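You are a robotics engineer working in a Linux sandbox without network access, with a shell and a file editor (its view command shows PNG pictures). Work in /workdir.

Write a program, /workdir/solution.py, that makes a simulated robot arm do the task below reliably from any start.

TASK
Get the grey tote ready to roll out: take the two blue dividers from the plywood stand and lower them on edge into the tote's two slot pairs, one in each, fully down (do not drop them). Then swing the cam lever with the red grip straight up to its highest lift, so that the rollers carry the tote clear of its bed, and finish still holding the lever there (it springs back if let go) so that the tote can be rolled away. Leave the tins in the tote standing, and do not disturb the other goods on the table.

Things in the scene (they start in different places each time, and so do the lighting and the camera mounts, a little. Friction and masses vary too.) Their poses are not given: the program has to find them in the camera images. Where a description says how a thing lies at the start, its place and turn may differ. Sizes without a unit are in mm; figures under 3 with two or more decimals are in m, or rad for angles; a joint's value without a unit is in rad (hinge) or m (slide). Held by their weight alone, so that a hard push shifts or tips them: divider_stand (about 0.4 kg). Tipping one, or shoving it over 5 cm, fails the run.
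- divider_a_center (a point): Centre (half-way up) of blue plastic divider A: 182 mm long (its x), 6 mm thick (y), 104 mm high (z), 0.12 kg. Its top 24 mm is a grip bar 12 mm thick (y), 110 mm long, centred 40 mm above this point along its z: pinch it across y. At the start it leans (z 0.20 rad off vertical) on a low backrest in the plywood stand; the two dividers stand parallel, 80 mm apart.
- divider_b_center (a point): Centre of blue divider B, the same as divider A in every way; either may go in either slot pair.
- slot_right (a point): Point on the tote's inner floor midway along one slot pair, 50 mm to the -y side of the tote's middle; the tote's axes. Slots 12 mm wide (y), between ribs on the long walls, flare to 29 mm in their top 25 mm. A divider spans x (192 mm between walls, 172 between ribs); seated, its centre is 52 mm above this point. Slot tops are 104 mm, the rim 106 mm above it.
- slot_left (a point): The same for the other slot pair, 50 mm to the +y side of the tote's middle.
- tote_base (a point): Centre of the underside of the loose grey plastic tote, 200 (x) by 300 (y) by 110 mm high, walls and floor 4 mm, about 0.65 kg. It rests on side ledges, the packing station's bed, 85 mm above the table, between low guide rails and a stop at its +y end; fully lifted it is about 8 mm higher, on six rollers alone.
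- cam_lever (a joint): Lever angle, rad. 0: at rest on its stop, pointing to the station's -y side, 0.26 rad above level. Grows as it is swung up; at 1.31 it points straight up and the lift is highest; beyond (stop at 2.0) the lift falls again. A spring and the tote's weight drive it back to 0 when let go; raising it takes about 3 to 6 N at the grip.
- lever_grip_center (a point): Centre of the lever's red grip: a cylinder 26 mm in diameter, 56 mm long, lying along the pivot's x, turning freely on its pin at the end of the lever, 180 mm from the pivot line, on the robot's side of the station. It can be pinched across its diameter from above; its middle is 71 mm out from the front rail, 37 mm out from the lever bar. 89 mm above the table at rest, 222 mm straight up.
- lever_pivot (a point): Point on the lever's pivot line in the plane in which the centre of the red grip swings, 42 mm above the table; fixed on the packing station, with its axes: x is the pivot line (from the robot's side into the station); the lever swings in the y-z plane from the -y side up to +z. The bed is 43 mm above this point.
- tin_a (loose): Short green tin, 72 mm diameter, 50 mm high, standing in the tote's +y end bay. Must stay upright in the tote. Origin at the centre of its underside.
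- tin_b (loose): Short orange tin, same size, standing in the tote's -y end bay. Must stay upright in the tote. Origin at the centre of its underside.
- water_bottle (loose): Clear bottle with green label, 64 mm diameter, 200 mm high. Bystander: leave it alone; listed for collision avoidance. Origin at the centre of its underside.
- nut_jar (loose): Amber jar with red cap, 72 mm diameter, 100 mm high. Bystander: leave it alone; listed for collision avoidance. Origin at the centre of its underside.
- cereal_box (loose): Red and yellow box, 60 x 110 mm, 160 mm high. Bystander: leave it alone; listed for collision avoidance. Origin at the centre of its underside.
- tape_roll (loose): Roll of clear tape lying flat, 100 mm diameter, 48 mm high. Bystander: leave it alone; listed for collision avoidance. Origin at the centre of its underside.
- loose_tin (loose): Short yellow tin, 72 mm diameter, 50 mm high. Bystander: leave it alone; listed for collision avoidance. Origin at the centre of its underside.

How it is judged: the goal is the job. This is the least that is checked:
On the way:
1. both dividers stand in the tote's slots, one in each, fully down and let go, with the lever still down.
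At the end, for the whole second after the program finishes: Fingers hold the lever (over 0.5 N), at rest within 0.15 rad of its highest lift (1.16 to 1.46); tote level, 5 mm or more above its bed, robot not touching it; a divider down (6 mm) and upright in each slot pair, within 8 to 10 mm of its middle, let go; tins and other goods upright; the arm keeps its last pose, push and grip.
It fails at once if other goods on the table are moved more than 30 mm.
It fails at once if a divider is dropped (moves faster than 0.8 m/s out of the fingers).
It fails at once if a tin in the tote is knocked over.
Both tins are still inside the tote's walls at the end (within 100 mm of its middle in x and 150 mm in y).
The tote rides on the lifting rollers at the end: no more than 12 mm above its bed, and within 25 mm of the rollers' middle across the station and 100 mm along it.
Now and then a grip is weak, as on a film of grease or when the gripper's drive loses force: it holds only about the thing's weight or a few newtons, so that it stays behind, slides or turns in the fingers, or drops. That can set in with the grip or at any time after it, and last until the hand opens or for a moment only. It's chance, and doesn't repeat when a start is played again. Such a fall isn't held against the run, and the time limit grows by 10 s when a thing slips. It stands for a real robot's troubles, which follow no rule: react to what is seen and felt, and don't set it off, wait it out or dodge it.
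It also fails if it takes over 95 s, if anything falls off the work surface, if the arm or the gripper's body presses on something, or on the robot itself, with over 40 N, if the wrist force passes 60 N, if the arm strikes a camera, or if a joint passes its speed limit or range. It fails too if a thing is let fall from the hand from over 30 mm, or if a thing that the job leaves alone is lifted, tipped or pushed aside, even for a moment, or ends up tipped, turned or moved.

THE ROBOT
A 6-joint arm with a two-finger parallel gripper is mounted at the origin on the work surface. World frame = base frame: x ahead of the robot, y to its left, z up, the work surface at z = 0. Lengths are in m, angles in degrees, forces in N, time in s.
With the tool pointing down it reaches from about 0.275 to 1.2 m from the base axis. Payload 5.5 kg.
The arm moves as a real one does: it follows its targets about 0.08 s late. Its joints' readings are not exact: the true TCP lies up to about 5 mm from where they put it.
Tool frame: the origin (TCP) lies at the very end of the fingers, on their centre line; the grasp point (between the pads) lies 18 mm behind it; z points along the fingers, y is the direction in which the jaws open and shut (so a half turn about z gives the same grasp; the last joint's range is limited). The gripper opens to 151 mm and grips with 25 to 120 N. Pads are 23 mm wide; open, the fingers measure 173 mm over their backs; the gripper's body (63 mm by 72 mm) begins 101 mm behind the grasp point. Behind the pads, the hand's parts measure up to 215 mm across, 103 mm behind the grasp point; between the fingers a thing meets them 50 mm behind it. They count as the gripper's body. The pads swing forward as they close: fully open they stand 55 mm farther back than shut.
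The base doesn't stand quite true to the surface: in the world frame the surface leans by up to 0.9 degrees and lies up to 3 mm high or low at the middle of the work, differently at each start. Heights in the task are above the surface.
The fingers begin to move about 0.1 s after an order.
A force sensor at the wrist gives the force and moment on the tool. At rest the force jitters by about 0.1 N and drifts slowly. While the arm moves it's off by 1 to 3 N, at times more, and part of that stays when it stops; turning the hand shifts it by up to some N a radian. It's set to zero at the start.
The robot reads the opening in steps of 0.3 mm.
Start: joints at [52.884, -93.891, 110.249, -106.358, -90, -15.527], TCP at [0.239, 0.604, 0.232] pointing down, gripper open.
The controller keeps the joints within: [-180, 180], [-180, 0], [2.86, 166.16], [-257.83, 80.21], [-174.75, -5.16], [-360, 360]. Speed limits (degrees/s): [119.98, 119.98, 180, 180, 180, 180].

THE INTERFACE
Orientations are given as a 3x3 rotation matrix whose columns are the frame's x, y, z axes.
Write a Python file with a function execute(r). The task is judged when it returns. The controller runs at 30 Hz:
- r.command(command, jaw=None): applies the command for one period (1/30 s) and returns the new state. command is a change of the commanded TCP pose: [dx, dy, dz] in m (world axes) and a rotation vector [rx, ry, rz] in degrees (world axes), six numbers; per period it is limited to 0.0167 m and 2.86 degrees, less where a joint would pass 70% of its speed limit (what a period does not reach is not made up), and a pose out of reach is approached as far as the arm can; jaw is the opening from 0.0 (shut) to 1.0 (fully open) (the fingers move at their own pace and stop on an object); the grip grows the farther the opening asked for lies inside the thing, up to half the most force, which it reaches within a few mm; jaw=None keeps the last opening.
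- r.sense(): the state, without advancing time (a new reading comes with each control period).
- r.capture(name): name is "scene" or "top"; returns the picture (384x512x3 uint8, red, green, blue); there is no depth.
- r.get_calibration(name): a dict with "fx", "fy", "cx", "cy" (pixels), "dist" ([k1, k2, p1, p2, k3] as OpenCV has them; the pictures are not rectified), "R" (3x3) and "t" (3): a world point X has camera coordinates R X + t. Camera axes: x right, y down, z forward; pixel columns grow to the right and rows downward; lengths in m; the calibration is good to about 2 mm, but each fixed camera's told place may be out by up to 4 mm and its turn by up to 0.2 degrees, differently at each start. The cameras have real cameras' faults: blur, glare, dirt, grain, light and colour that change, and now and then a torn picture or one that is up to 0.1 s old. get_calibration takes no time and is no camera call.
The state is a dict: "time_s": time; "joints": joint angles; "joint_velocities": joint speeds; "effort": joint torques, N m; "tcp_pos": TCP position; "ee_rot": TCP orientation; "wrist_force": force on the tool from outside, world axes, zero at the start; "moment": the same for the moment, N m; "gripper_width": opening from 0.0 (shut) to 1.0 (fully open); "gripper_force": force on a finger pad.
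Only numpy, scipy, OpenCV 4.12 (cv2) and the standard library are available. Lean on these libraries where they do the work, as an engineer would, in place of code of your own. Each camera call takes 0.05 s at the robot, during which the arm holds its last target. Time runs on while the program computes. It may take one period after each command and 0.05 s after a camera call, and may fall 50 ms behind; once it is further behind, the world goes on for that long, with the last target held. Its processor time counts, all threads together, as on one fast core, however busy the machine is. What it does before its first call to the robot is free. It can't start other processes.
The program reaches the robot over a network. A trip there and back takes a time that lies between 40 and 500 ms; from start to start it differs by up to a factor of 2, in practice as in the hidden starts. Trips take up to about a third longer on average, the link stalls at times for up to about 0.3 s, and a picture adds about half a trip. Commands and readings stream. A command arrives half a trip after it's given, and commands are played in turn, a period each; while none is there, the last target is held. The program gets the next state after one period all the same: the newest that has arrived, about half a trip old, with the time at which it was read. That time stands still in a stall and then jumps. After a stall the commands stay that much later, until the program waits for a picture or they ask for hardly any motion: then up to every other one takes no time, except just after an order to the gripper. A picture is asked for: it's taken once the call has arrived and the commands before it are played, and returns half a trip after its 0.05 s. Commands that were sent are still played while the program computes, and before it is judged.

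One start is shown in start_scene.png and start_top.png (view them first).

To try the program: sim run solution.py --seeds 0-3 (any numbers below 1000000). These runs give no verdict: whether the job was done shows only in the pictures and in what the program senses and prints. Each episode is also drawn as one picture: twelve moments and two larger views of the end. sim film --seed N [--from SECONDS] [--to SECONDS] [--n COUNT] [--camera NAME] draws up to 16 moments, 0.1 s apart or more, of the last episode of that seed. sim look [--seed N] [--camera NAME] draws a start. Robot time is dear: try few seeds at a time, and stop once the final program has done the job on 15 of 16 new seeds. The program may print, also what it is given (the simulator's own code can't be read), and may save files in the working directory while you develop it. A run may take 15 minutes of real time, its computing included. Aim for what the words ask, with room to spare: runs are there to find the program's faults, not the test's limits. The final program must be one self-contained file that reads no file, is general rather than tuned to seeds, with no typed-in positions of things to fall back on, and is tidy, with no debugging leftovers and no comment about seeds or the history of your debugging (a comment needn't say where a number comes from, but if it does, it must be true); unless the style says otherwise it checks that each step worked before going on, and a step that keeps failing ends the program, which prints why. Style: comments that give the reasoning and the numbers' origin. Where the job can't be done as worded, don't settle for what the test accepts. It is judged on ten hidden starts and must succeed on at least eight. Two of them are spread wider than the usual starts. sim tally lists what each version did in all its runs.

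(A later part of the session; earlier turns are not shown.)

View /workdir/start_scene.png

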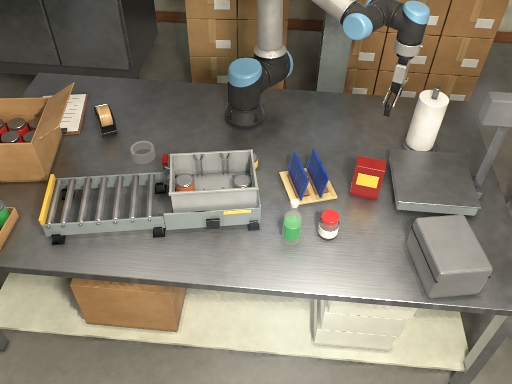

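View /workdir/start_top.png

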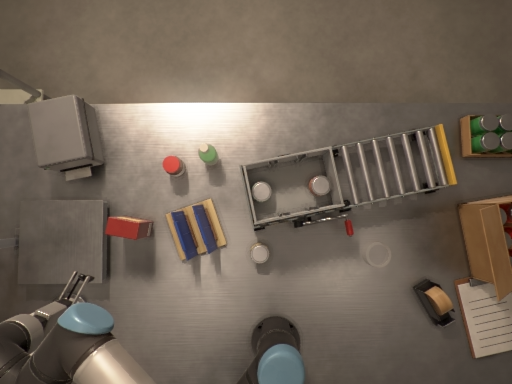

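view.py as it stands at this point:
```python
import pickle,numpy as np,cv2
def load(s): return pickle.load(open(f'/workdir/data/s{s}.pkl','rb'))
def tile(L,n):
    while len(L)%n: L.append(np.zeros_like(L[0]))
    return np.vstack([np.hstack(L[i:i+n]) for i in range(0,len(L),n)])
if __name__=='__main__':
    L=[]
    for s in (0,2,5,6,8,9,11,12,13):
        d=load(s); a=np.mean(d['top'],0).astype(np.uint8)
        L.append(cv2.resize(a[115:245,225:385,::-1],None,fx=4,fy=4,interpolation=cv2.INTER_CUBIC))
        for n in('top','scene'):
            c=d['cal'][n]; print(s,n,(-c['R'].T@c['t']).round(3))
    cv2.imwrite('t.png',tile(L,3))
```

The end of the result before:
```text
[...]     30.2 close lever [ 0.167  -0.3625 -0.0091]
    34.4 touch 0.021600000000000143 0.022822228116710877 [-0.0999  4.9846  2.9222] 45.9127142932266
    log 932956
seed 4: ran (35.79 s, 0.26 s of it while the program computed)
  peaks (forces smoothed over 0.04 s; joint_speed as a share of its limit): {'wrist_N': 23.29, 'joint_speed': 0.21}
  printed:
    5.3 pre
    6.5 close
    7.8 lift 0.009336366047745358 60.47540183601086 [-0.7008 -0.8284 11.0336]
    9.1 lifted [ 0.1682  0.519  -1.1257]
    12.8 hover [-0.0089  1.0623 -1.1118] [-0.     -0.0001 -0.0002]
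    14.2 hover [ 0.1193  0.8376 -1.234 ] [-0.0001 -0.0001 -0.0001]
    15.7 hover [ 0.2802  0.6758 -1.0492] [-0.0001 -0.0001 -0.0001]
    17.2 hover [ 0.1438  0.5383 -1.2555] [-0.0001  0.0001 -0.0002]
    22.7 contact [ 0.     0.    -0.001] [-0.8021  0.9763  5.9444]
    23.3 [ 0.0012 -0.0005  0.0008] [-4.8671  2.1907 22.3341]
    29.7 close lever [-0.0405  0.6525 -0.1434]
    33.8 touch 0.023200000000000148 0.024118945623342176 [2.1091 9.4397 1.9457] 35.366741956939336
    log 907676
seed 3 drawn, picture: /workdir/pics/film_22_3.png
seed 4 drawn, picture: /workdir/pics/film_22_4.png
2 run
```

```bash
cd /workdir; cat > pl.py <<'E'
import pickle,sys,numpy as np,cv2
from view import tile
def L(i): return pickle.load(open(f'logs/r_{i}.pkl','rb'))
def dump(d,t0,t1,k=1):
    np.set_printoptions(precision=1,suppress=True,linewidth=200,floatmode='fixed')
    p=d['log'][0][2]['tcp_pos'].copy()
    for i,(c,j,s) in enumerate(d['log']):
        p=p+c[:3]
        if t0<=s['time_s']<=t1 and i%k==0: print('%.2f'%s['time_s'],p*1e3,(s['tcp_pos']-p)*1e3,'F',s['wrist_force'],'M',s['moment']*100,'w %.1f g %.1f'%(s['gripper_width']*151,s['gripper_force']),'' if j is None else '%.1f'%(j*151))
if __name__=='__main__': dump(L(sys.argv[1]),*map(float,sys.argv[2:4]),int(sys.argv[4]) if len(sys.argv)>4 else 1)
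E
python3 pl.py 907676 6.4 9.2 2; python3 pl.py 907676 17 22 8;python3 pl.py 907676 22.2 23.4; python3 pl.py 907676 31.7 34 2; python3 - <<'E'
from pl import *
T=[]
for i in (932956,907676):
    d=L(i)
    for n,box in(('top',(slice(110,270),slice(130,370))),('scene',(slice(80,240),slice(130,370)))):
        T+=[cv2.resize(im[box][...,::-1],None,fx=2,fy=2,interpolation=cv2.INTER_CUBIC) for m,im,_,_ in d['pics'][4:] if m==n]
cv2.imwrite('t.png',tile(T,4))
E
```

View /workdir/t.png

View /workdir/pics/film_22_4.png

```text
6.46 [468.1 285.8  85.7] [-0.2  0.6  3.3] F [-0.1  0.5 -0.8] M [64.2  3.3 -2.0] w 50.1 g 0.0 
6.53 [468.1 285.8  85.7] [-0.2  0.2  1.0] F [ 0.3  0.6 -0.6] M [63.7  3.4 -1.4] w 50.1 g 0.0 
6.59 [468.1 285.8  85.7] [-0.2 -0.0  0.1] F [-0.1  0.8 -0.3] M [64.2  3.4 -2.0] w 50.1 g 0.0 
6.66 [468.1 285.8  85.7] [-0.1 -0.0 -0.1] F [-0.0  0.7  0.1] M [64.3  2.9 -1.1] w 50.1 g 0.0 
6.72 [468.1 285.8  85.7] [-0.0 -0.0 -0.0] F [ 0.0  0.6 -0.1] M [65.4  2.7 -0.9] w 50.1 g 0.0 
6.79 [468.1 285.8  85.7] [-0.0 -0.0 -0.0] F [0.1 0.6 0.0] M [64.2  2.5 -1.3] w 47.5 g 0.0 
6.86 [468.1 285.8  85.7] [-0.0 -0.0 -0.0] F [0.2 0.6 0.0] M [64.4  2.1 -0.8] w 37.1 g 0.0 
6.90 [468.1 285.8  85.7] [-0.0 -0.0 -0.0] F [ 0.3  0.7 -0.0] M [64.9  2.2 -0.9] w 30.3 g 0.0 
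6.99 [468.1 285.8  85.7] [ 0.0 -0.1  0.0] F [ 0.3 -8.9  7.8] M [-307.7    4.4   -6.3] w 15.8 g 3.6 
7.05 [468.1 285.8  85.7] [ 0.7 -0.0  0.7] F [ 0.5 -0.4 12.4] M [-106.4   16.5   -7.3] w 9.3 g 60.5 
7.11 [468.1 285.8  85.7] [0.8 0.0 0.8] F [-1.1 -0.9 11.3] M [-108.2   43.4  -10.1] w 9.3 g 60.5 
7.19 [468.1 285.8  85.7] [0.8 0.0 0.8] F [-1.0 -0.8 11.3] M [-105.7   43.1  -10.0] w 9.3 g 60.5 
7.24 [468.1 285.8  85.7] [0.8 0.0 0.8] F [-0.9 -0.8 11.2] M [-106.1   43.0  -10.0] w 9.3 g 60.5 
7.32 [468.1 285.8  85.7] [0.8 0.0 0.8] F [-1.1 -0.8 11.3] M [-106.1   42.8   -9.8] w 9.3 g 60.5 
7.39 [468.1 285.8  85.7] [0.8 0.0 0.8] F [-0.9 -0.9 11.1] M [-105.3   42.3   -9.8] w 9.3 g 60.5 
7.45 [468.1 285.8  85.7] [0.8 0.0 0.8] F [-1.0 -0.9 11.2] M [-105.7   43.0  -10.3] w 9.3 g 60.5 
7.52 [468.1 285.8  85.7] [0.8 0.0 0.8] F [-1.1 -0.9 11.2] M [-106.2   42.9   -9.6] w 9.3 g 60.5 
7.58 [468.1 285.8  85.7] [0.8 0.0 0.8] F [-0.9 -0.7 11.1] M [-105.7   42.8   -9.3] w 9.3 g 60.5 
7.65 [468.1 285.8  85.7] [0.8 0.0 0.8] F [-0.8 -0.8 11.2] M [-105.3   43.3  -10.0] w 9.3 g 60.5 
7.72 [468.1 285.8  85.7] [0.8 0.0 0.8] F [-1.0 -0.7 11.2] M [-105.8   42.2  -10.0] w 9.3 g 60.5 
7.79 [468.1 285.9  85.9] [ 0.8 -0.0  0.6] F [-0.8 -0.6 11.4] M [-105.5   42.5   -9.8] w 9.3 g 60.5 
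7.84 [468.1 286.1  87.3] [ 0.8 -0.3 -0.8] F [-0.8 -0.7 11.2] M [-106.4   42.6  -10.3] w 9.3 g 60.5 
7.92 [468.1 286.7  89.9] [ 0.8 -0.8 -3.4] F [-0.5 -0.8 10.2] M [-100.1   29.8   -6.8] w 9.3 g 60.5 
7.97 [468.1 287.4  93.8] [ 0.7 -1.6 -7.2] F [ 1.2 -0.9  5.5] M [-63.2 -27.7   5.3] w 9.3 g 59.9 
8.06 [468.0 288.4  98.6] [  0.0  -2.3 -10.9] F [ 0.3 -0.1 -2.1] M [48.6  5.3  0.8] w 9.3 g 60.0 
8.12 [468.0 289.5 104.3] [ -0.1  -3.0 -14.4] F [ 0.1  0.2 -2.1] M [61.2  4.1 -0.7] w 9.3 g 60.0 
8.19 [467.9 290.7 110.4] [ -0.1  -3.3 -16.3] F [ 0.2  0.2 -1.8] M [73.0  2.8 -0.4] w 9.3 g 60.0 
8.25 [467.9 292.0 116.7] [ -0.1  -3.7 -18.4] F [ 0.4  0.9 -1.2] M [73.4  3.5 -1.3] w 9.3 g 60.0 
8.32 [467.8 293.3 123.0] [ -0.1  -3.7 -18.3] F [ 0.1  1.1 -1.5] M [74.5  3.6 -1.4] w 9.3 g 60.0 
8.39 [467.8 294.4 128.9] [ -0.0  -3.6 -18.1] F [-0.4  1.1 -1.6] M [74.2  3.3 -1.3] w 9.3 g 60.0 
8.45 [467.8 295.5 134.2] [  0.0  -3.6 -17.8] F [-0.5  0.8 -1.2] M [73.9  4.1 -1.3] w 9.3 g 60.0 
8.53 [467.7 296.4 138.6] [  0.0  -3.0 -15.2] F [-0.5  0.5 -1.5] M [73.9  2.5 -1.8] w 9.3 g 60.0 
8.59 [467.7 297.0 141.8] [  0.1  -2.5 -12.6] F [-0.1  0.3 -1.4] M [74.3  3.6 -1.3] w 9.3 g 60.0 
8.65 [467.7 297.4 143.9] [  0.1  -2.0 -10.1] F [ 0.3  0.5 -1.0] M [73.2  2.8 -0.7] w 9.3 g 60.0 
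8.72 [467.7 297.6 144.6] [ 0.1 -1.1 -5.9] F [ 0.1  0.9 -0.7] M [73.1  3.3 -0.8] w 9.3 g 60.0 
8.78 [467.7 297.6 144.6] [ 0.1 -0.6 -3.4] F [ 0.3  0.9 -0.6] M [73.4  4.1 -1.3] w 9.3 g 60.0 
8.84 [467.7 297.6 144.6] [ 0.1 -0.2 -1.1] F [-0.0  0.7 -0.9] M [72.5  4.1 -0.7] w 9.3 g 60.0 
8.93 [467.7 297.6 144.6] [ 0.1  0.0 -0.1] F [ 0.1  0.6 -0.8] M [72.0  3.7 -0.8] w 9.3 g 60.0 
8.98 [467.7 297.6 144.6] [ 0.0  0.0 -0.0] F [ 0.0  0.5 -1.3] M [72.5  4.3 -1.7] w 9.3 g 60.0 
9.05 [467.7 297.6 144.6] [-0.1 -0.0 -0.1] F [-0.1  0.7 -1.1] M [72.9  4.2 -1.1] w 9.3 g 60.0 
9.11 [467.7 297.6 144.6] [-0.1 -0.0 -0.1] F [ 0.2  0.5 -1.1] M [72.4  4.1 -1.0] w 9.3 g 60.0 
17.24 [616.7 -75.8 294.0] [-0.1  0.0  0.9] F [ 0.2  0.7 -1.0] M [ 4.1  2.5 -0.0] w 9.3 g 60.0 
17.51 [616.7 -75.8 286.0] [-0.0  0.0  5.3] F [ 0.3  1.0 -0.8] M [ 3.9  1.1 -1.2] w 9.3 g 60.0 
17.77 [616.7 -75.8 278.0] [-0.1  0.0  5.3] F [ 0.6  0.7 -1.1] M [ 4.6  3.0 -0.6] w 9.3 g 60.0 
18.04 [616.7 -75.8 270.0] [-0.1  0.0  5.7] F [ 0.1  0.5 -0.7] M [ 2.5  2.2 -0.5] w 9.3 g 60.0 
18.29 [616.7 -75.8 262.0] [-0.1  0.0  6.2] F [-0.0  0.6 -1.6] M [ 3.7  2.3 -1.0] w 9.3 g 60.0 
18.57 [616.7 -75.8 254.0] [-0.1  0.0  5.7] F [-0.3  0.5 -1.3] M [ 3.5  3.0 -0.8] w 9.3 g 60.0 
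18.83 [616.7 -75.8 246.0] [-0.1  0.0  6.0] F [ 0.2  0.8 -1.0] M [ 4.6  2.4 -1.5] w 9.3 g 60.0 
19.11 [616.7 -75.8 238.0] [-0.1  0.0  5.7] F [ 0.1  0.6 -1.5] M [ 3.3  2.4 -1.0] w 9.3 g 60.0 
19.38 [616.7 -75.8 230.0] [-0.1  0.0  5.7] F [ 0.1  0.8 -0.8] M [ 3.1  2.3 -0.2] w 9.3 g 60.0 
19.64 [616.7 -75.8 222.0] [-0.1  0.0  5.7] F [ 0.3  0.9 -1.2] M [ 4.2  2.8 -0.7] w 9.3 g 60.0 
19.91 [616.7 -75.8 214.0] [-0.1  0.0  5.7] F [ 0.0  0.8 -0.9] M [ 4.0  2.9 -1.0] w 9.3 g 60.0 
20.18 [616.7 -75.8 206.0] [-0.1  0.0  5.7] F [ 0.4  0.8 -0.7] M [ 4.4  2.3 -1.6] w 9.3 g 60.0 
20.43 [616.7 -75.8 198.0] [-0.1  0.0  6.0] F [ 0.4  0.9 -1.2] M [ 3.8  1.3 -1.1] w 9.3 g 60.0 
20.71 [616.7 -75.8 190.0] [-0.1  0.0  5.7] F [-0.1  0.4 -0.8] M [ 3.7  2.9 -0.4] w 9.3 g 60.0 
20.98 [616.7 -75.8 182.0] [-0.1  0.0  5.7] F [-0.2  0.6 -1.2] M [ 4.3  2.6 -1.0] w 9.3 g 60.0 
21.24 [616.7 -75.8 176.7] [-0.1  0.0  3.0] F [-0.1  0.7 -0.7] M [ 3.7  2.5 -0.5] w 9.3 g 60.0 
21.51 [616.7 -75.8 174.0] [-0.1  0.0  1.8] F [-0.1  1.1 -1.0] M [ 3.9  3.1 -1.3] w 9.3 g 60.0 
21.77 [616.7 -75.8 171.3] [-0.1  0.0  1.9] F [ 0.1  0.9 -0.8] M [ 3.8  2.5 -0.9] w 9.3 g 60.0 
22.24 [616.7 -75.8 166.7] [-0.1  0.0  1.8] F [ 0.3  1.0 -1.1] M [ 3.7  1.9 -0.8] w 9.3 g 60.0 
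22.26 [616.7 -75.8 166.3] [-0.1  0.0  2.0] F [ 0.5  1.1 -1.0] M [ 3.3  1.5 -0.7] w 9.3 g 60.0 
22.31 [616.7 -75.8 166.0] [-0.1  0.0  1.8] F [ 0.4  1.1 -1.2] M [ 3.8  2.3 -1.2] w 9.3 g 60.0 
22.32 [616.7 -75.8 165.7] [-0.1  0.0  2.0] F [ 0.2  1.0 -1.0] M [ 4.5  1.8 -0.6] w 9.3 g 60.0 
22.37 [616.7 -75.8 165.3] [-0.1  0.0  1.9] F [ 0.8  1.1 -1.0] M [ 4.2  2.3 -0.8] w 9.3 g 60.0 
22.40 [616.7 -75.8 165.0] [-0.1  0.0  1.9] F [ 0.3  1.0 -0.8] M [ 4.7  1.9 -1.3] w 9.3 g 60.0 
22.44 [616.7 -75.8 164.7] [-0.1  0.0  1.8] F [ 0.2  1.1 -1.1] M [ 4.3  2.3 -0.7] w 9.3 g 60.0 
22.48 [616.7 -75.8 164.3] [-0.1  0.0  1.8] F [ 0.1  1.0 -1.1] M [ 4.2  1.8 -0.9] w 9.3 g 60.0 
22.51 [616.7 -75.8 164.0] [-0.1  0.0  1.8] F [ 0.2  0.9 -0.9] M [ 4.1  1.9 -0.9] w 9.3 g 60.0 
22.54 [616.7 -75.8 163.7] [-0.1  0.0  1.8] F [ 0.2  1.0 -1.1] M [ 4.0  2.3 -0.1] w 9.3 g 60.0 
22.57 [616.7 -75.8 163.3] [-0.1  0.0  1.9] F [ 0.2  0.8 -1.2] M [ 3.5  3.2 -1.1] w 9.3 g 60.0 
22.61 [616.7 -75.8 163.0] [-0.1  0.0  1.8] F [ 0.3  0.8 -1.2] M [ 3.8  1.9 -0.5] w 9.3 g 60.0 
22.63 [616.7 -75.8 162.7] [-0.1  0.0  1.9] F [ 0.1  0.7 -0.9] M [ 3.3  1.5 -0.4] w 9.3 g 60.0 
22.68 [616.7 -75.8 162.3] [-0.1  0.0  1.8] F [ 0.2  0.7 -0.8] M [ 3.2 -0.8 -0.9] w 9.3 g 60.0 
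22.70 [616.7 -75.8 162.0] [-0.0 -0.0  2.0] F [-0.8  1.0  5.9] M [17.0 40.9 -0.2] w 9.3 g 61.1 
22.74 [616.7 -75.8 162.0] [ 0.2 -0.1  2.0] F [-2.6  1.5 11.3] M [ 35.2 106.9  -0.5] w 9.3 g 62.2 
22.77 [616.7 -75.8 162.0] [ 0.4 -0.2  1.9] F [-3.3  1.9 14.6] M [ 42.2 133.9  -1.0] w 9.3 g 62.7 
22.81 [616.7 -75.8 162.0] [ 0.6 -0.3  1.9] F [-4.4  1.8 18.0] M [ 50.0 164.0   0.0] w 9.3 g 63.3 
22.83 [616.7 -75.8 162.0] [ 0.8 -0.4  1.8] F [-4.6  1.8 20.4] M [ 56.2 184.0  -0.1] w 9.3 g 63.7 
22.88 [616.7 -75.8 162.0] [ 1.0 -0.5  1.8] F [-5.0  1.9 23.2] M [ 64.8 205.9  -0.2] w 9.3 g 64.2 
22.91 [616.7 -75.8 162.0] [ 1.1 -0.5  1.8] F [-4.9  2.1 23.3] M [ 66.3 206.0  -0.6] w 9.3 g 64.2 
22.93 [616.7 -75.8 162.0] [ 1.1 -0.5  1.8] F [-5.1  2.1 22.8] M [ 66.6 205.3  -1.3] w 9.3 g 64.2 
22.98 [616.7 -75.8 162.0] [ 1.2 -0.5  1.8] F [-4.9  2.0 22.7] M [ 65.9 204.7  -0.7] w 9.3 g 64.1 
23.01 [616.7 -75.8 162.0] [ 1.2 -0.5  1.8] F [-5.1  2.1 22.7] M [ 66.6 206.3  -0.5] w 9.3 g 64.1 
23.04 [616.7 -75.8 162.0] [ 1.2 -0.5  1.8] F [-5.0  2.2 22.6] M [ 66.0 204.3  -0.9] w 9.3 g 64.1 
23.07 [616.7 -75.8 162.0] [ 1.2 -0.5  1.8] F [-5.1  2.1 22.5] M [ 66.1 204.4  -0.6] w 9.3 g 64.1 
23.10 [616.7 -75.8 162.0] [ 1.2 -0.5  1.8] F [-4.9  2.2 22.4] M [ 65.3 203.4  -1.0] w 9.3 g 64.1 
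23.13 [616.7 -75.8 162.0] [ 1.2 -0.5  1.8] F [-5.0  2.2 22.6] M [ 65.6 203.1  -0.4] w 9.3 g 64.1 
23.16 [616.7 -75.8 162.0] [ 1.2 -0.5  1.8] F [-5.1  2.1 22.4] M [ 65.2 203.1  -1.0] w 9.3 g 64.1 
23.21 [616.7 -75.8 162.0] [ 1.2 -0.5  1.8] F [-5.0  2.1 22.4] M [ 65.5 202.8  -0.4] w 9.3 g 64.1 
23.24 [616.7 -75.8 162.0] [ 1.2 -0.5  1.8] F [-4.9  2.0 22.5] M [ 65.5 202.9  -0.7] w 9.3 g 64.1 
23.27 [616.7 -75.8 162.0] [ 1.2 -0.5  1.8] F [-5.0  2.0 22.5] M [ 65.7 202.3   0.2] w 9.3 g 64.1 
23.31 [616.7 -75.8 162.0] [ 1.2 -0.5  1.8] F [-4.9  2.2 22.3] M [ 64.9 202.1  -0.7] w 9.3 g 64.1 
31.73 [ 412.2 -175.2   71.0] [-0.0 -0.0 -0.0] F [-0.3  0.6 -0.2] M [ 4.3  2.1 -0.6] w 38.6 g 0.0 36.0
31.80 [ 412.2 -175.2   71.0] [ 0.0 -0.0  0.0] F [-0.1  0.6 -0.5] M [ 4.2  1.9 -0.8] w 37.9 g 0.0 35.2
31.86 [ 412.2 -175.2   71.0] [-0.0 -0.0 -0.0] F [-0.1  0.6 -0.2] M [ 4.7  1.2 -0.3] w 37.3 g 0.0 34.4
31.93 [ 412.2 -175.2   71.0] [ 0.0 -0.0 -0.0] F [-0.2  0.8 -0.1] M [ 4.4  2.0 -0.5] w 36.3 g 0.0 33.6
32.00 [ 412.2 -175.2   71.0] [ 0.0  0.0 -0.0] F [-0.2  0.6 -0.2] M [4.5 2.3 0.1] w 35.5 g 0.0 32.8
32.06 [ 412.2 -175.2   71.0] [-0.0  0.0 -0.0] F [-0.2  0.6 -0.4] M [ 4.8  1.9 -1.7] w 34.8 g 0.0 32.0
32.13 [ 412.2 -175.2   71.0] [ 0.0 -0.0  0.0] F [-0.2  0.7 -0.3] M [ 4.7  3.0 -0.8] w 34.0 g 0.0 31.2
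32.20 [ 412.2 -175.2   71.0] [ 0.0  0.0 -0.0] F [-0.1  0.7 -0.2] M [ 4.5  2.5 -1.0] w 32.9 g 0.0 30.4
32.26 [ 412.2 -175.2   71.0] [ 0.0 -0.0 -0.0] F [-0.1  0.6 -0.2] M [ 4.5  1.7 -0.9] w 32.4 g 0.0 29.6
32.32 [ 412.2 -175.2   71.0] [ 0.0 -0.0  0.0] F [-0.0  0.6 -0.3] M [ 4.0  2.4 -0.4] w 31.6 g 0.0 28.8
32.40 [ 412.2 -175.2   71.0] [ 0.0 -0.0  0.0] F [-0.0  0.8 -0.3] M [ 4.7  2.4 -0.8] w 30.6 g 0.0 28.0
32.47 [ 412.2 -175.2   71.0] [ 0.0 -0.0  0.0] F [-0.2  0.7 -0.2] M [ 4.2  1.7 -0.8] w 29.8 g 0.0 27.2
32.53 [ 412.2 -175.2   71.0] [-0.0 -0.0 -0.0] F [ 0.1  0.6 -0.3] M [ 4.3  2.1 -0.2] w 29.0 g 0.0 26.4
32.60 [ 412.2 -175.2   71.0] [ 0.0  0.1 -0.0] F [0.4 2.9 0.2] M [ 95.7 -23.4   1.3] w 28.3 g 1.2 25.6
32.67 [ 412.2 -175.2   71.0] [ 0.0  0.3 -0.1] F [ 1.6  5.3 -0.0] M [180.9 -57.0   2.8] w 27.5 g 2.4 24.8
32.73 [ 412.2 -175.2   71.0] [ 0.0  0.5 -0.2] F [2.5 7.6 0.3] M [264.5 -91.9   4.0] w 26.7 g 3.5 24.0
32.80 [ 412.2 -175.2   71.0] [ 0.1  0.7 -0.3] F [3.3 9.9 0.4] M [ 349.7 -125.9    4.7] w 25.9 g 4.7 23.2
32.87 [ 412.2 -175.2   71.0] [ 0.1  0.8 -0.3] F [2.8 9.3 1.0] M [ 330.7 -112.4   10.4] w 25.4 g 12.6 
32.92 [ 412.2 -175.2   71.0] [ 0.1  0.8 -0.3] F [2.6 9.3 1.3] M [ 332.6 -103.5   11.5] w 24.9 g 19.9 
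33.00 [ 412.2 -175.2   71.0] [ 0.1  0.8 -0.3] F [2.1 9.2 2.0] M [331.5 -88.9  12.8] w 24.4 g 32.7 
33.07 [ 412.2 -175.2   71.0] [ 0.1  0.8 -0.2] F [2.3 9.4 2.0] M [334.8 -87.5  12.7] w 24.1 g 35.4 
33.12 [ 412.2 -175.2   71.0] [ 0.1  0.8 -0.2] F [2.2 9.3 2.0] M [334.5 -89.2  13.4] w 24.1 g 35.4 
33.20 [ 412.2 -175.2   71.0] [ 0.1  0.8 -0.2] F [2.3 9.3 2.0] M [335.1 -88.0  13.3] w 24.1 g 35.4 
33.25 [ 412.2 -175.2   71.0] [ 0.1  0.8 -0.2] F [2.4 9.2 1.9] M [335.0 -88.1  13.0] w 24.1 g 35.4 
33.33 [ 412.2 -175.2   71.0] [ 0.1  0.8 -0.2] F [2.1 9.4 2.0] M [334.7 -88.1  13.5] w 24.1 g 35.4 
33.38 [ 412.2 -175.2   71.0] [ 0.1  0.8 -0.2] F [2.2 9.2 1.9] M [334.5 -88.2  13.3] w 24.1 g 35.4 
33.47 [ 412.2 -175.2   71.0] [ 0.1  0.8 -0.2] F [2.2 9.4 1.9] M [334.8 -88.7  13.3] w 24.1 g 35.4 
33.53 [ 412.2 -175.2   71.0] [ 0.1  0.8 -0.2] F [2.2 9.4 2.0] M [334.8 -88.0  13.0] w 24.1 g 35.4 
33.59 [ 412.2 -175.2   71.0] [ 0.1  0.8 -0.2] F [2.3 9.4 1.7] M [334.7 -88.5  13.4] w 24.1 g 35.4 
33.67 [ 412.2 -175.2   71.0] [ 0.1  0.8 -0.2] F [2.2 9.4 2.0] M [334.7 -87.9  12.9] w 24.1 g 35.4 
33.73 [ 412.2 -175.2   71.0] [ 0.1  0.8 -0.2] F [2.2 9.1 1.8] M [334.4 -88.3  13.3] w 24.1 g 35.4 
33.80 [ 412.2 -175.2   71.0] [ 0.1  0.8 -0.2] F [2.1 9.4 1.9] M [334.8 -88.1  13.0] w 24.1 g 35.4
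```

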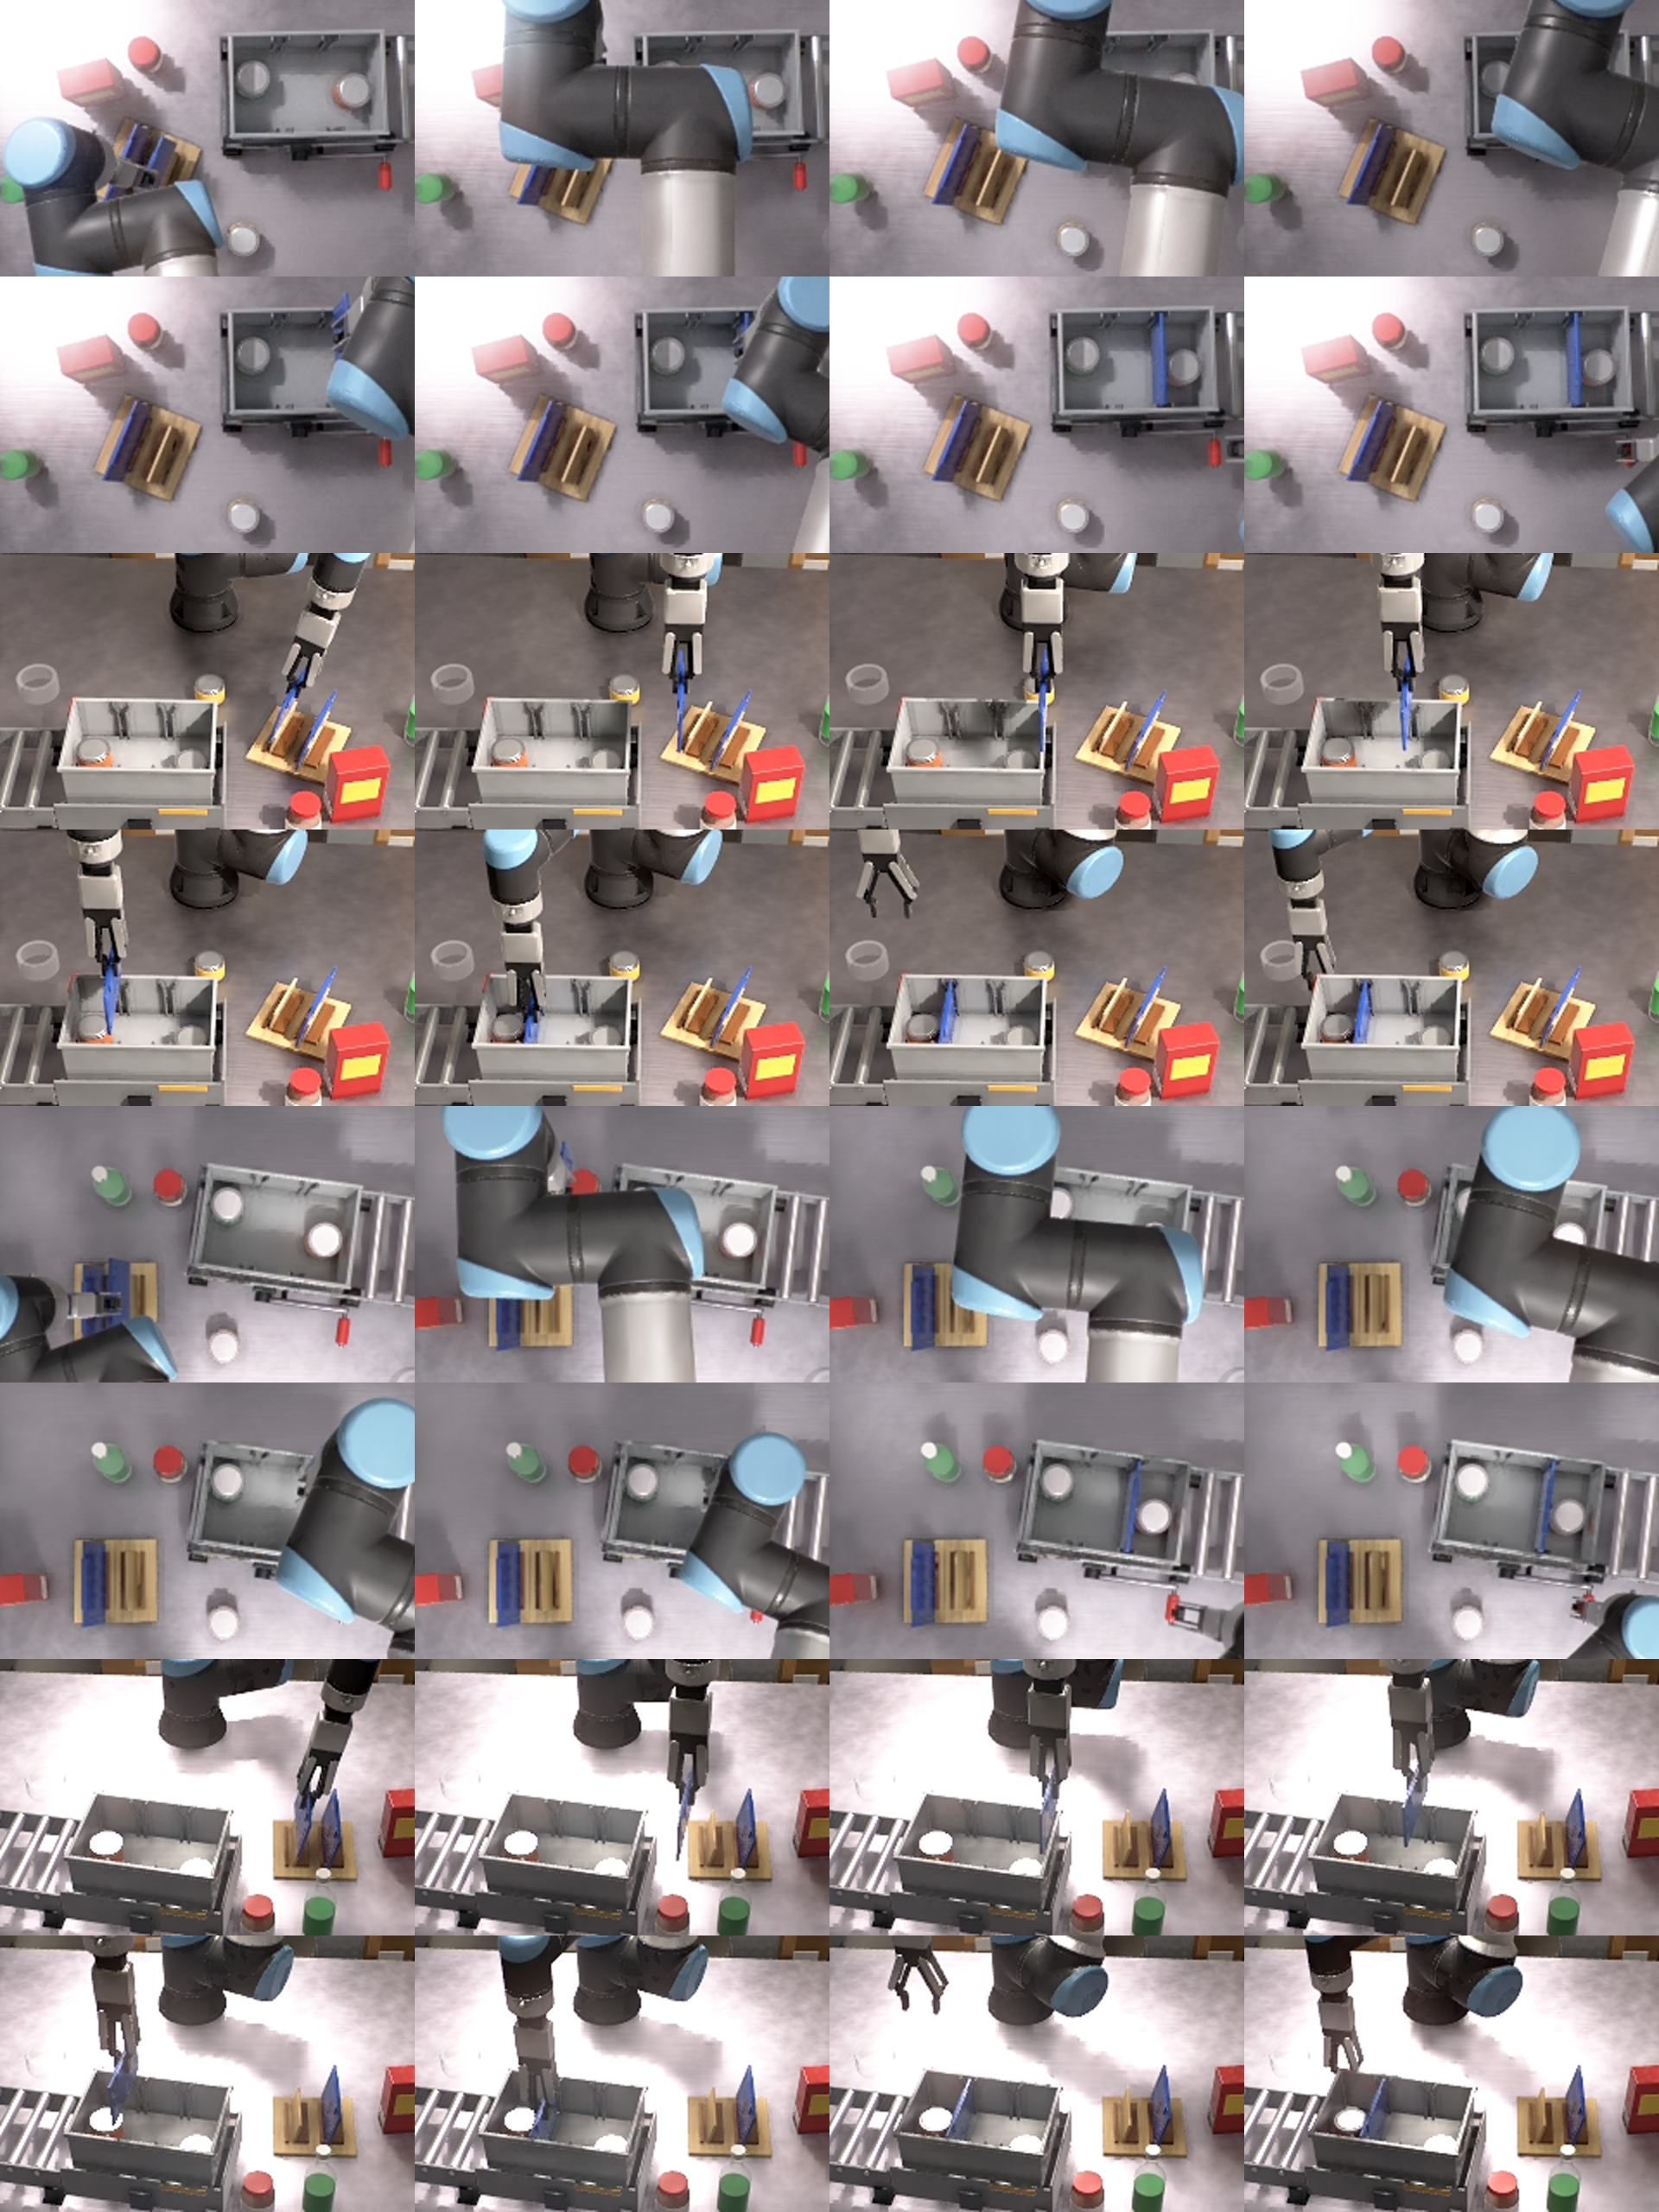

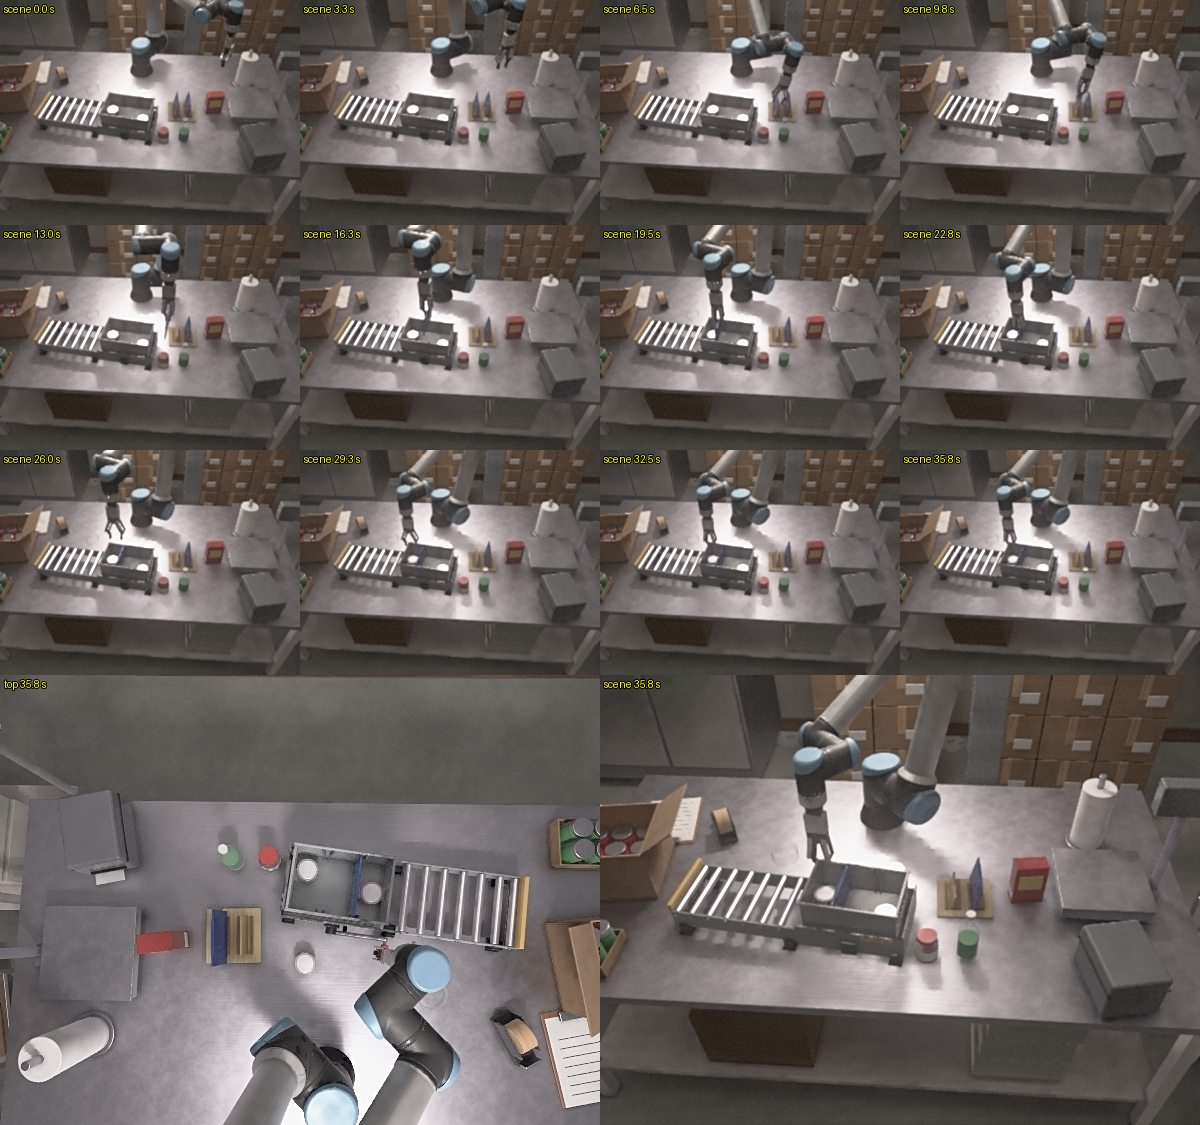

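```bash
cd /workdir; python3 pl.py 932956 7.2 9.6 2 | cut -c1-140;  python3 pl.py 932956 9.6 24 30
```

```text
7.23 [475.7 226.6  86.6] [-0.0 -0.0 -0.0] F [-0.2 -0.6 -0.2] M [ 59.1 -20.0   0.3] w 50.1 g 0.0 
7.30 [475.7 226.6  86.6] [ 0.0 -0.0 -0.0] F [-0.2 -0.4 -0.4] M [ 59.4 -20.8  -0.0] w 48.5 g 0.0 
7.32 [475.7 226.6  86.6] [ 0.0 -0.0  0.0] F [-0.3 -0.4 -0.4] M [ 59.3 -21.0   0.3] w 46.2 g 0.0 
7.43 [475.7 226.6  86.6] [ 0.0 -0.0 -0.0] F [-0.2 -0.4 -0.4] M [ 59.0 -19.7   0.5] w 27.7 g 0.0 
7.51 [475.7 226.6  86.6] [ 0.0 -0.0 -0.0] F [-0.3 -0.2 -0.1] M [ 52.9 -13.8   0.5] w 15.6 g 0.4 
7.56 [475.7 226.6  86.6] [ 0.3 -0.1  0.4] F [-6.7 -1.4 23.9] M [-173.4  319.6  -35.3] w 8.8 g 54.5 
7.64 [475.7 226.6  86.6] [ 0.5 -0.0  0.7] F [-3.0 -1.7 11.8] M [-95.5 138.1  -9.3] w 8.3 g 60.9 
7.71 [475.7 226.6  86.6] [ 0.5 -0.1  0.7] F [-2.9 -1.6 12.0] M [-94.7 136.3  -8.8] w 8.3 g 60.9 
7.76 [475.7 226.6  86.6] [ 0.5 -0.1  0.6] F [-1.7 -2.3  9.4] M [-97.9  71.3   5.8] w 8.3 g 61.2 
7.84 [475.7 226.6  86.6] [ 0.5 -0.1  0.6] F [-1.6 -2.1  9.6] M [-96.4  72.0   5.5] w 8.3 g 61.2 
7.91 [475.7 226.6  86.6] [ 0.5 -0.1  0.6] F [-1.0 -2.9  5.1] M [-85.8  31.9   6.1] w 9.3 g 45.8 
7.97 [475.7 226.6  86.6] [ 0.4 -0.1  0.4] F [-0.3 -2.4  5.7] M [-85.7  15.0   9.3] w 9.6 g 42.7 
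8.04 [475.7 226.6  86.6] [ 0.4 -0.2  0.4] F [-0.3 -2.5  5.8] M [-84.6  13.3   9.5] w 9.6 g 42.2 
8.09 [475.7 226.6  86.6] [ 0.4 -0.2  0.4] F [-0.3 -2.6  5.8] M [-85.4  15.4   8.9] w 9.6 g 42.1 
8.18 [475.7 226.6  86.6] [ 0.4 -0.2  0.4] F [-0.3 -2.5  5.7] M [-83.7  15.1   8.5] w 9.6 g 42.1 
8.24 [475.7 226.6  86.6] [ 0.4 -0.2  0.4] F [-0.3 -2.6  5.7] M [-83.8  14.8   9.6] w 9.6 g 42.1 
8.30 [475.7 226.6  86.7] [ 0.4 -0.2  0.2] F [-0.4 -2.5  5.8] M [-83.7  15.6   8.9] w 9.6 g 42.1 
8.38 [475.8 226.9  88.1] [ 0.3 -0.4 -1.1] F [-0.5 -2.5  5.7] M [-84.3  15.6   9.3] w 9.6 g 42.1 
8.43 [476.0 227.4  90.8] [ 0.1 -0.9 -3.8] F [-0.3 -2.5  5.8] M [-83.7  15.3   9.1] w 9.6 g 42.1 
8.51 [476.3 228.1  94.6] [-0.3 -1.6 -7.5] F [-0.3 -2.6  1.4] M [-34.4   1.9   7.0] w 9.6 g 42.0 
8.57 [476.6 229.0  99.5] [ -0.9  -2.3 -11.7] F [-0.2 -0.9 -2.5] M [ 52.4 -17.6   1.4] w 9.6 g 41.6 
8.64 [477.0 230.1 105.1] [ -1.3  -2.8 -14.8] F [-0.5 -0.8 -2.1] M [ 50.8 -17.8   1.4] w 9.6 g 41.6 
8.69 [477.4 231.2 111.2] [ -1.6  -3.5 -18.3] F [-0.3 -0.8 -1.9] M [ 48.3 -17.0   1.2] w 9.6 g 41.6 
8.78 [477.9 232.4 117.6] [ -1.6  -3.6 -19.0] F [-0.5 -0.7 -2.0] M [ 47.1 -17.4   1.4] w 9.6 g 41.6 
8.84 [478.3 233.6 123.9] [ -1.6  -3.8 -19.8] F [-0.6 -0.8 -2.0] M [ 46.5 -16.0   1.7] w 9.6 g 41.6 
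8.91 [478.8 234.7 129.8] [ -1.6  -3.7 -19.7] F [-0.3 -1.3 -2.0] M [ 41.7 -15.1   1.6] w 9.6 g 41.6 
8.96 [479.1 235.7 135.0] [ -1.6  -3.8 -20.2] F [ 0.3 -1.1 -1.7] M [ 41.0 -14.1   0.6] w 9.6 g 41.6 
9.04 [479.4 236.5 139.4] [ -1.3  -3.2 -16.7] F [-0.2 -0.4 -1.6] M [ 40.8 -14.6   1.6] w 9.6 g 41.6 
9.11 [479.7 237.1 142.7] [ -1.1  -2.7 -14.1] F [ 0.1 -0.9 -1.6] M [ 41.4 -14.4   1.2] w 9.6 g 41.6 
9.16 [479.8 237.5 144.7] [ -0.9  -2.3 -12.0] F [-0.1 -1.0 -1.1] M [ 41.5 -14.8   1.5] w 9.6 g 41.6 
9.23 [479.9 237.6 145.4] [-0.5 -1.4 -7.4] F [-0.3 -0.8 -1.3] M [ 41.0 -14.1   1.9] w 9.6 g 41.6 
9.30 [479.9 237.6 145.4] [-0.3 -0.7 -3.8] F [-0.5 -1.1 -0.7] M [ 42.1 -14.6   2.1] w 9.6 g 41.6 
9.36 [479.9 237.6 145.4] [-0.1 -0.3 -1.6] F [-0.5 -0.9 -0.9] M [ 43.4 -14.9   1.2] w 9.6 g 41.6 
9.43 [479.9 237.6 145.4] [ 0.0 -0.1 -0.3] F [-0.5 -1.0 -1.1] M [ 41.6 -15.0   1.8] w 9.6 g 41.6 
9.50 [479.9 237.6 145.4] [ 0.0 -0.0 -0.0] F [-0.1 -1.0 -1.3] M [ 47.3 -23.1   2.6] w 9.6 g 41.6 
9.56 [479.9 237.6 145.4] [-0.0 -0.0 -0.1] F [-0.2 -1.0 -1.3] M [ 54.0 -22.3   1.9] w 9.6 g 41.6 
10.60 [479.9 237.6 212.1] [ -0.4  -0.1 -43.0] F [-0.1 -0.7 -2.7] M [ 72.1 -26.7   0.5] w 9.6 g 41.6 
11.59 [517.3 225.3 320.0] [-34.5  11.5   0.0] F [-1.3  0.2 -1.7] M [77.2 -4.5 -3.8] w 9.6 g 41.6 
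12.59 [664.4 176.6 320.0] [-6.7  2.1 -0.2] F [ 0.9 -0.6 -2.0] M [ -7.3 -20.6   0.5] w 9.6 g 41.6 
14.11 [668.8  76.7 320.0] [-0.3  6.1 -0.1] F [-0.5 -1.5 -1.5] M [-30.0   0.4  -0.2] w 9.6 g 42.0 
15.58 [673.2 -23.2 320.0] [-2.0 45.3 -0.1] F [-0.3  0.2 -1.8] M [-2.0  1.2 -0.2] w 9.6 g 42.0 
17.15 [ 677.6 -123.1  295.0] [-0.7 13.6  3.1] F [ 0.3 -0.6 -2.1] M [-14.8   0.4   0.1] w 9.6 g 42.0 
18.62 [ 677.6 -123.1  273.0] [-0.1  0.0  6.4] F [ 0.3 -0.1 -1.3] M [1.2 1.1 0.1] w 9.6 g 42.0 
19.63 [ 677.6 -123.1  243.0] [-0.1  0.0  6.2] F [ 0.3 -0.4 -1.3] M [ 1.0  0.7 -1.1] w 9.6 g 42.0 
20.63 [ 677.6 -123.1  213.0] [-0.1  0.0  6.2] F [ 0.2 -0.3 -1.6] M [ 1.0  0.9 -0.4] w 9.6 g 42.0 
21.63 [ 677.6 -123.1  183.0] [-0.1  0.0  6.2] F [-0.1 -0.3 -1.3] M [ 1.4  0.1 -0.8] w 9.6 g 42.0 
22.63 [ 677.6 -123.1  169.7] [-0.1  0.0  2.0] F [ 0.1 -0.3 -1.2] M [1.7 0.9 0.4] w 9.6 g 42.0 
23.63 [ 677.6 -123.1  164.7] [ 0.4 -0.2  0.6] F [-0.1 -0.0  5.4] M [15.5 16.7 -0.4] w 9.6 g 44.9
```

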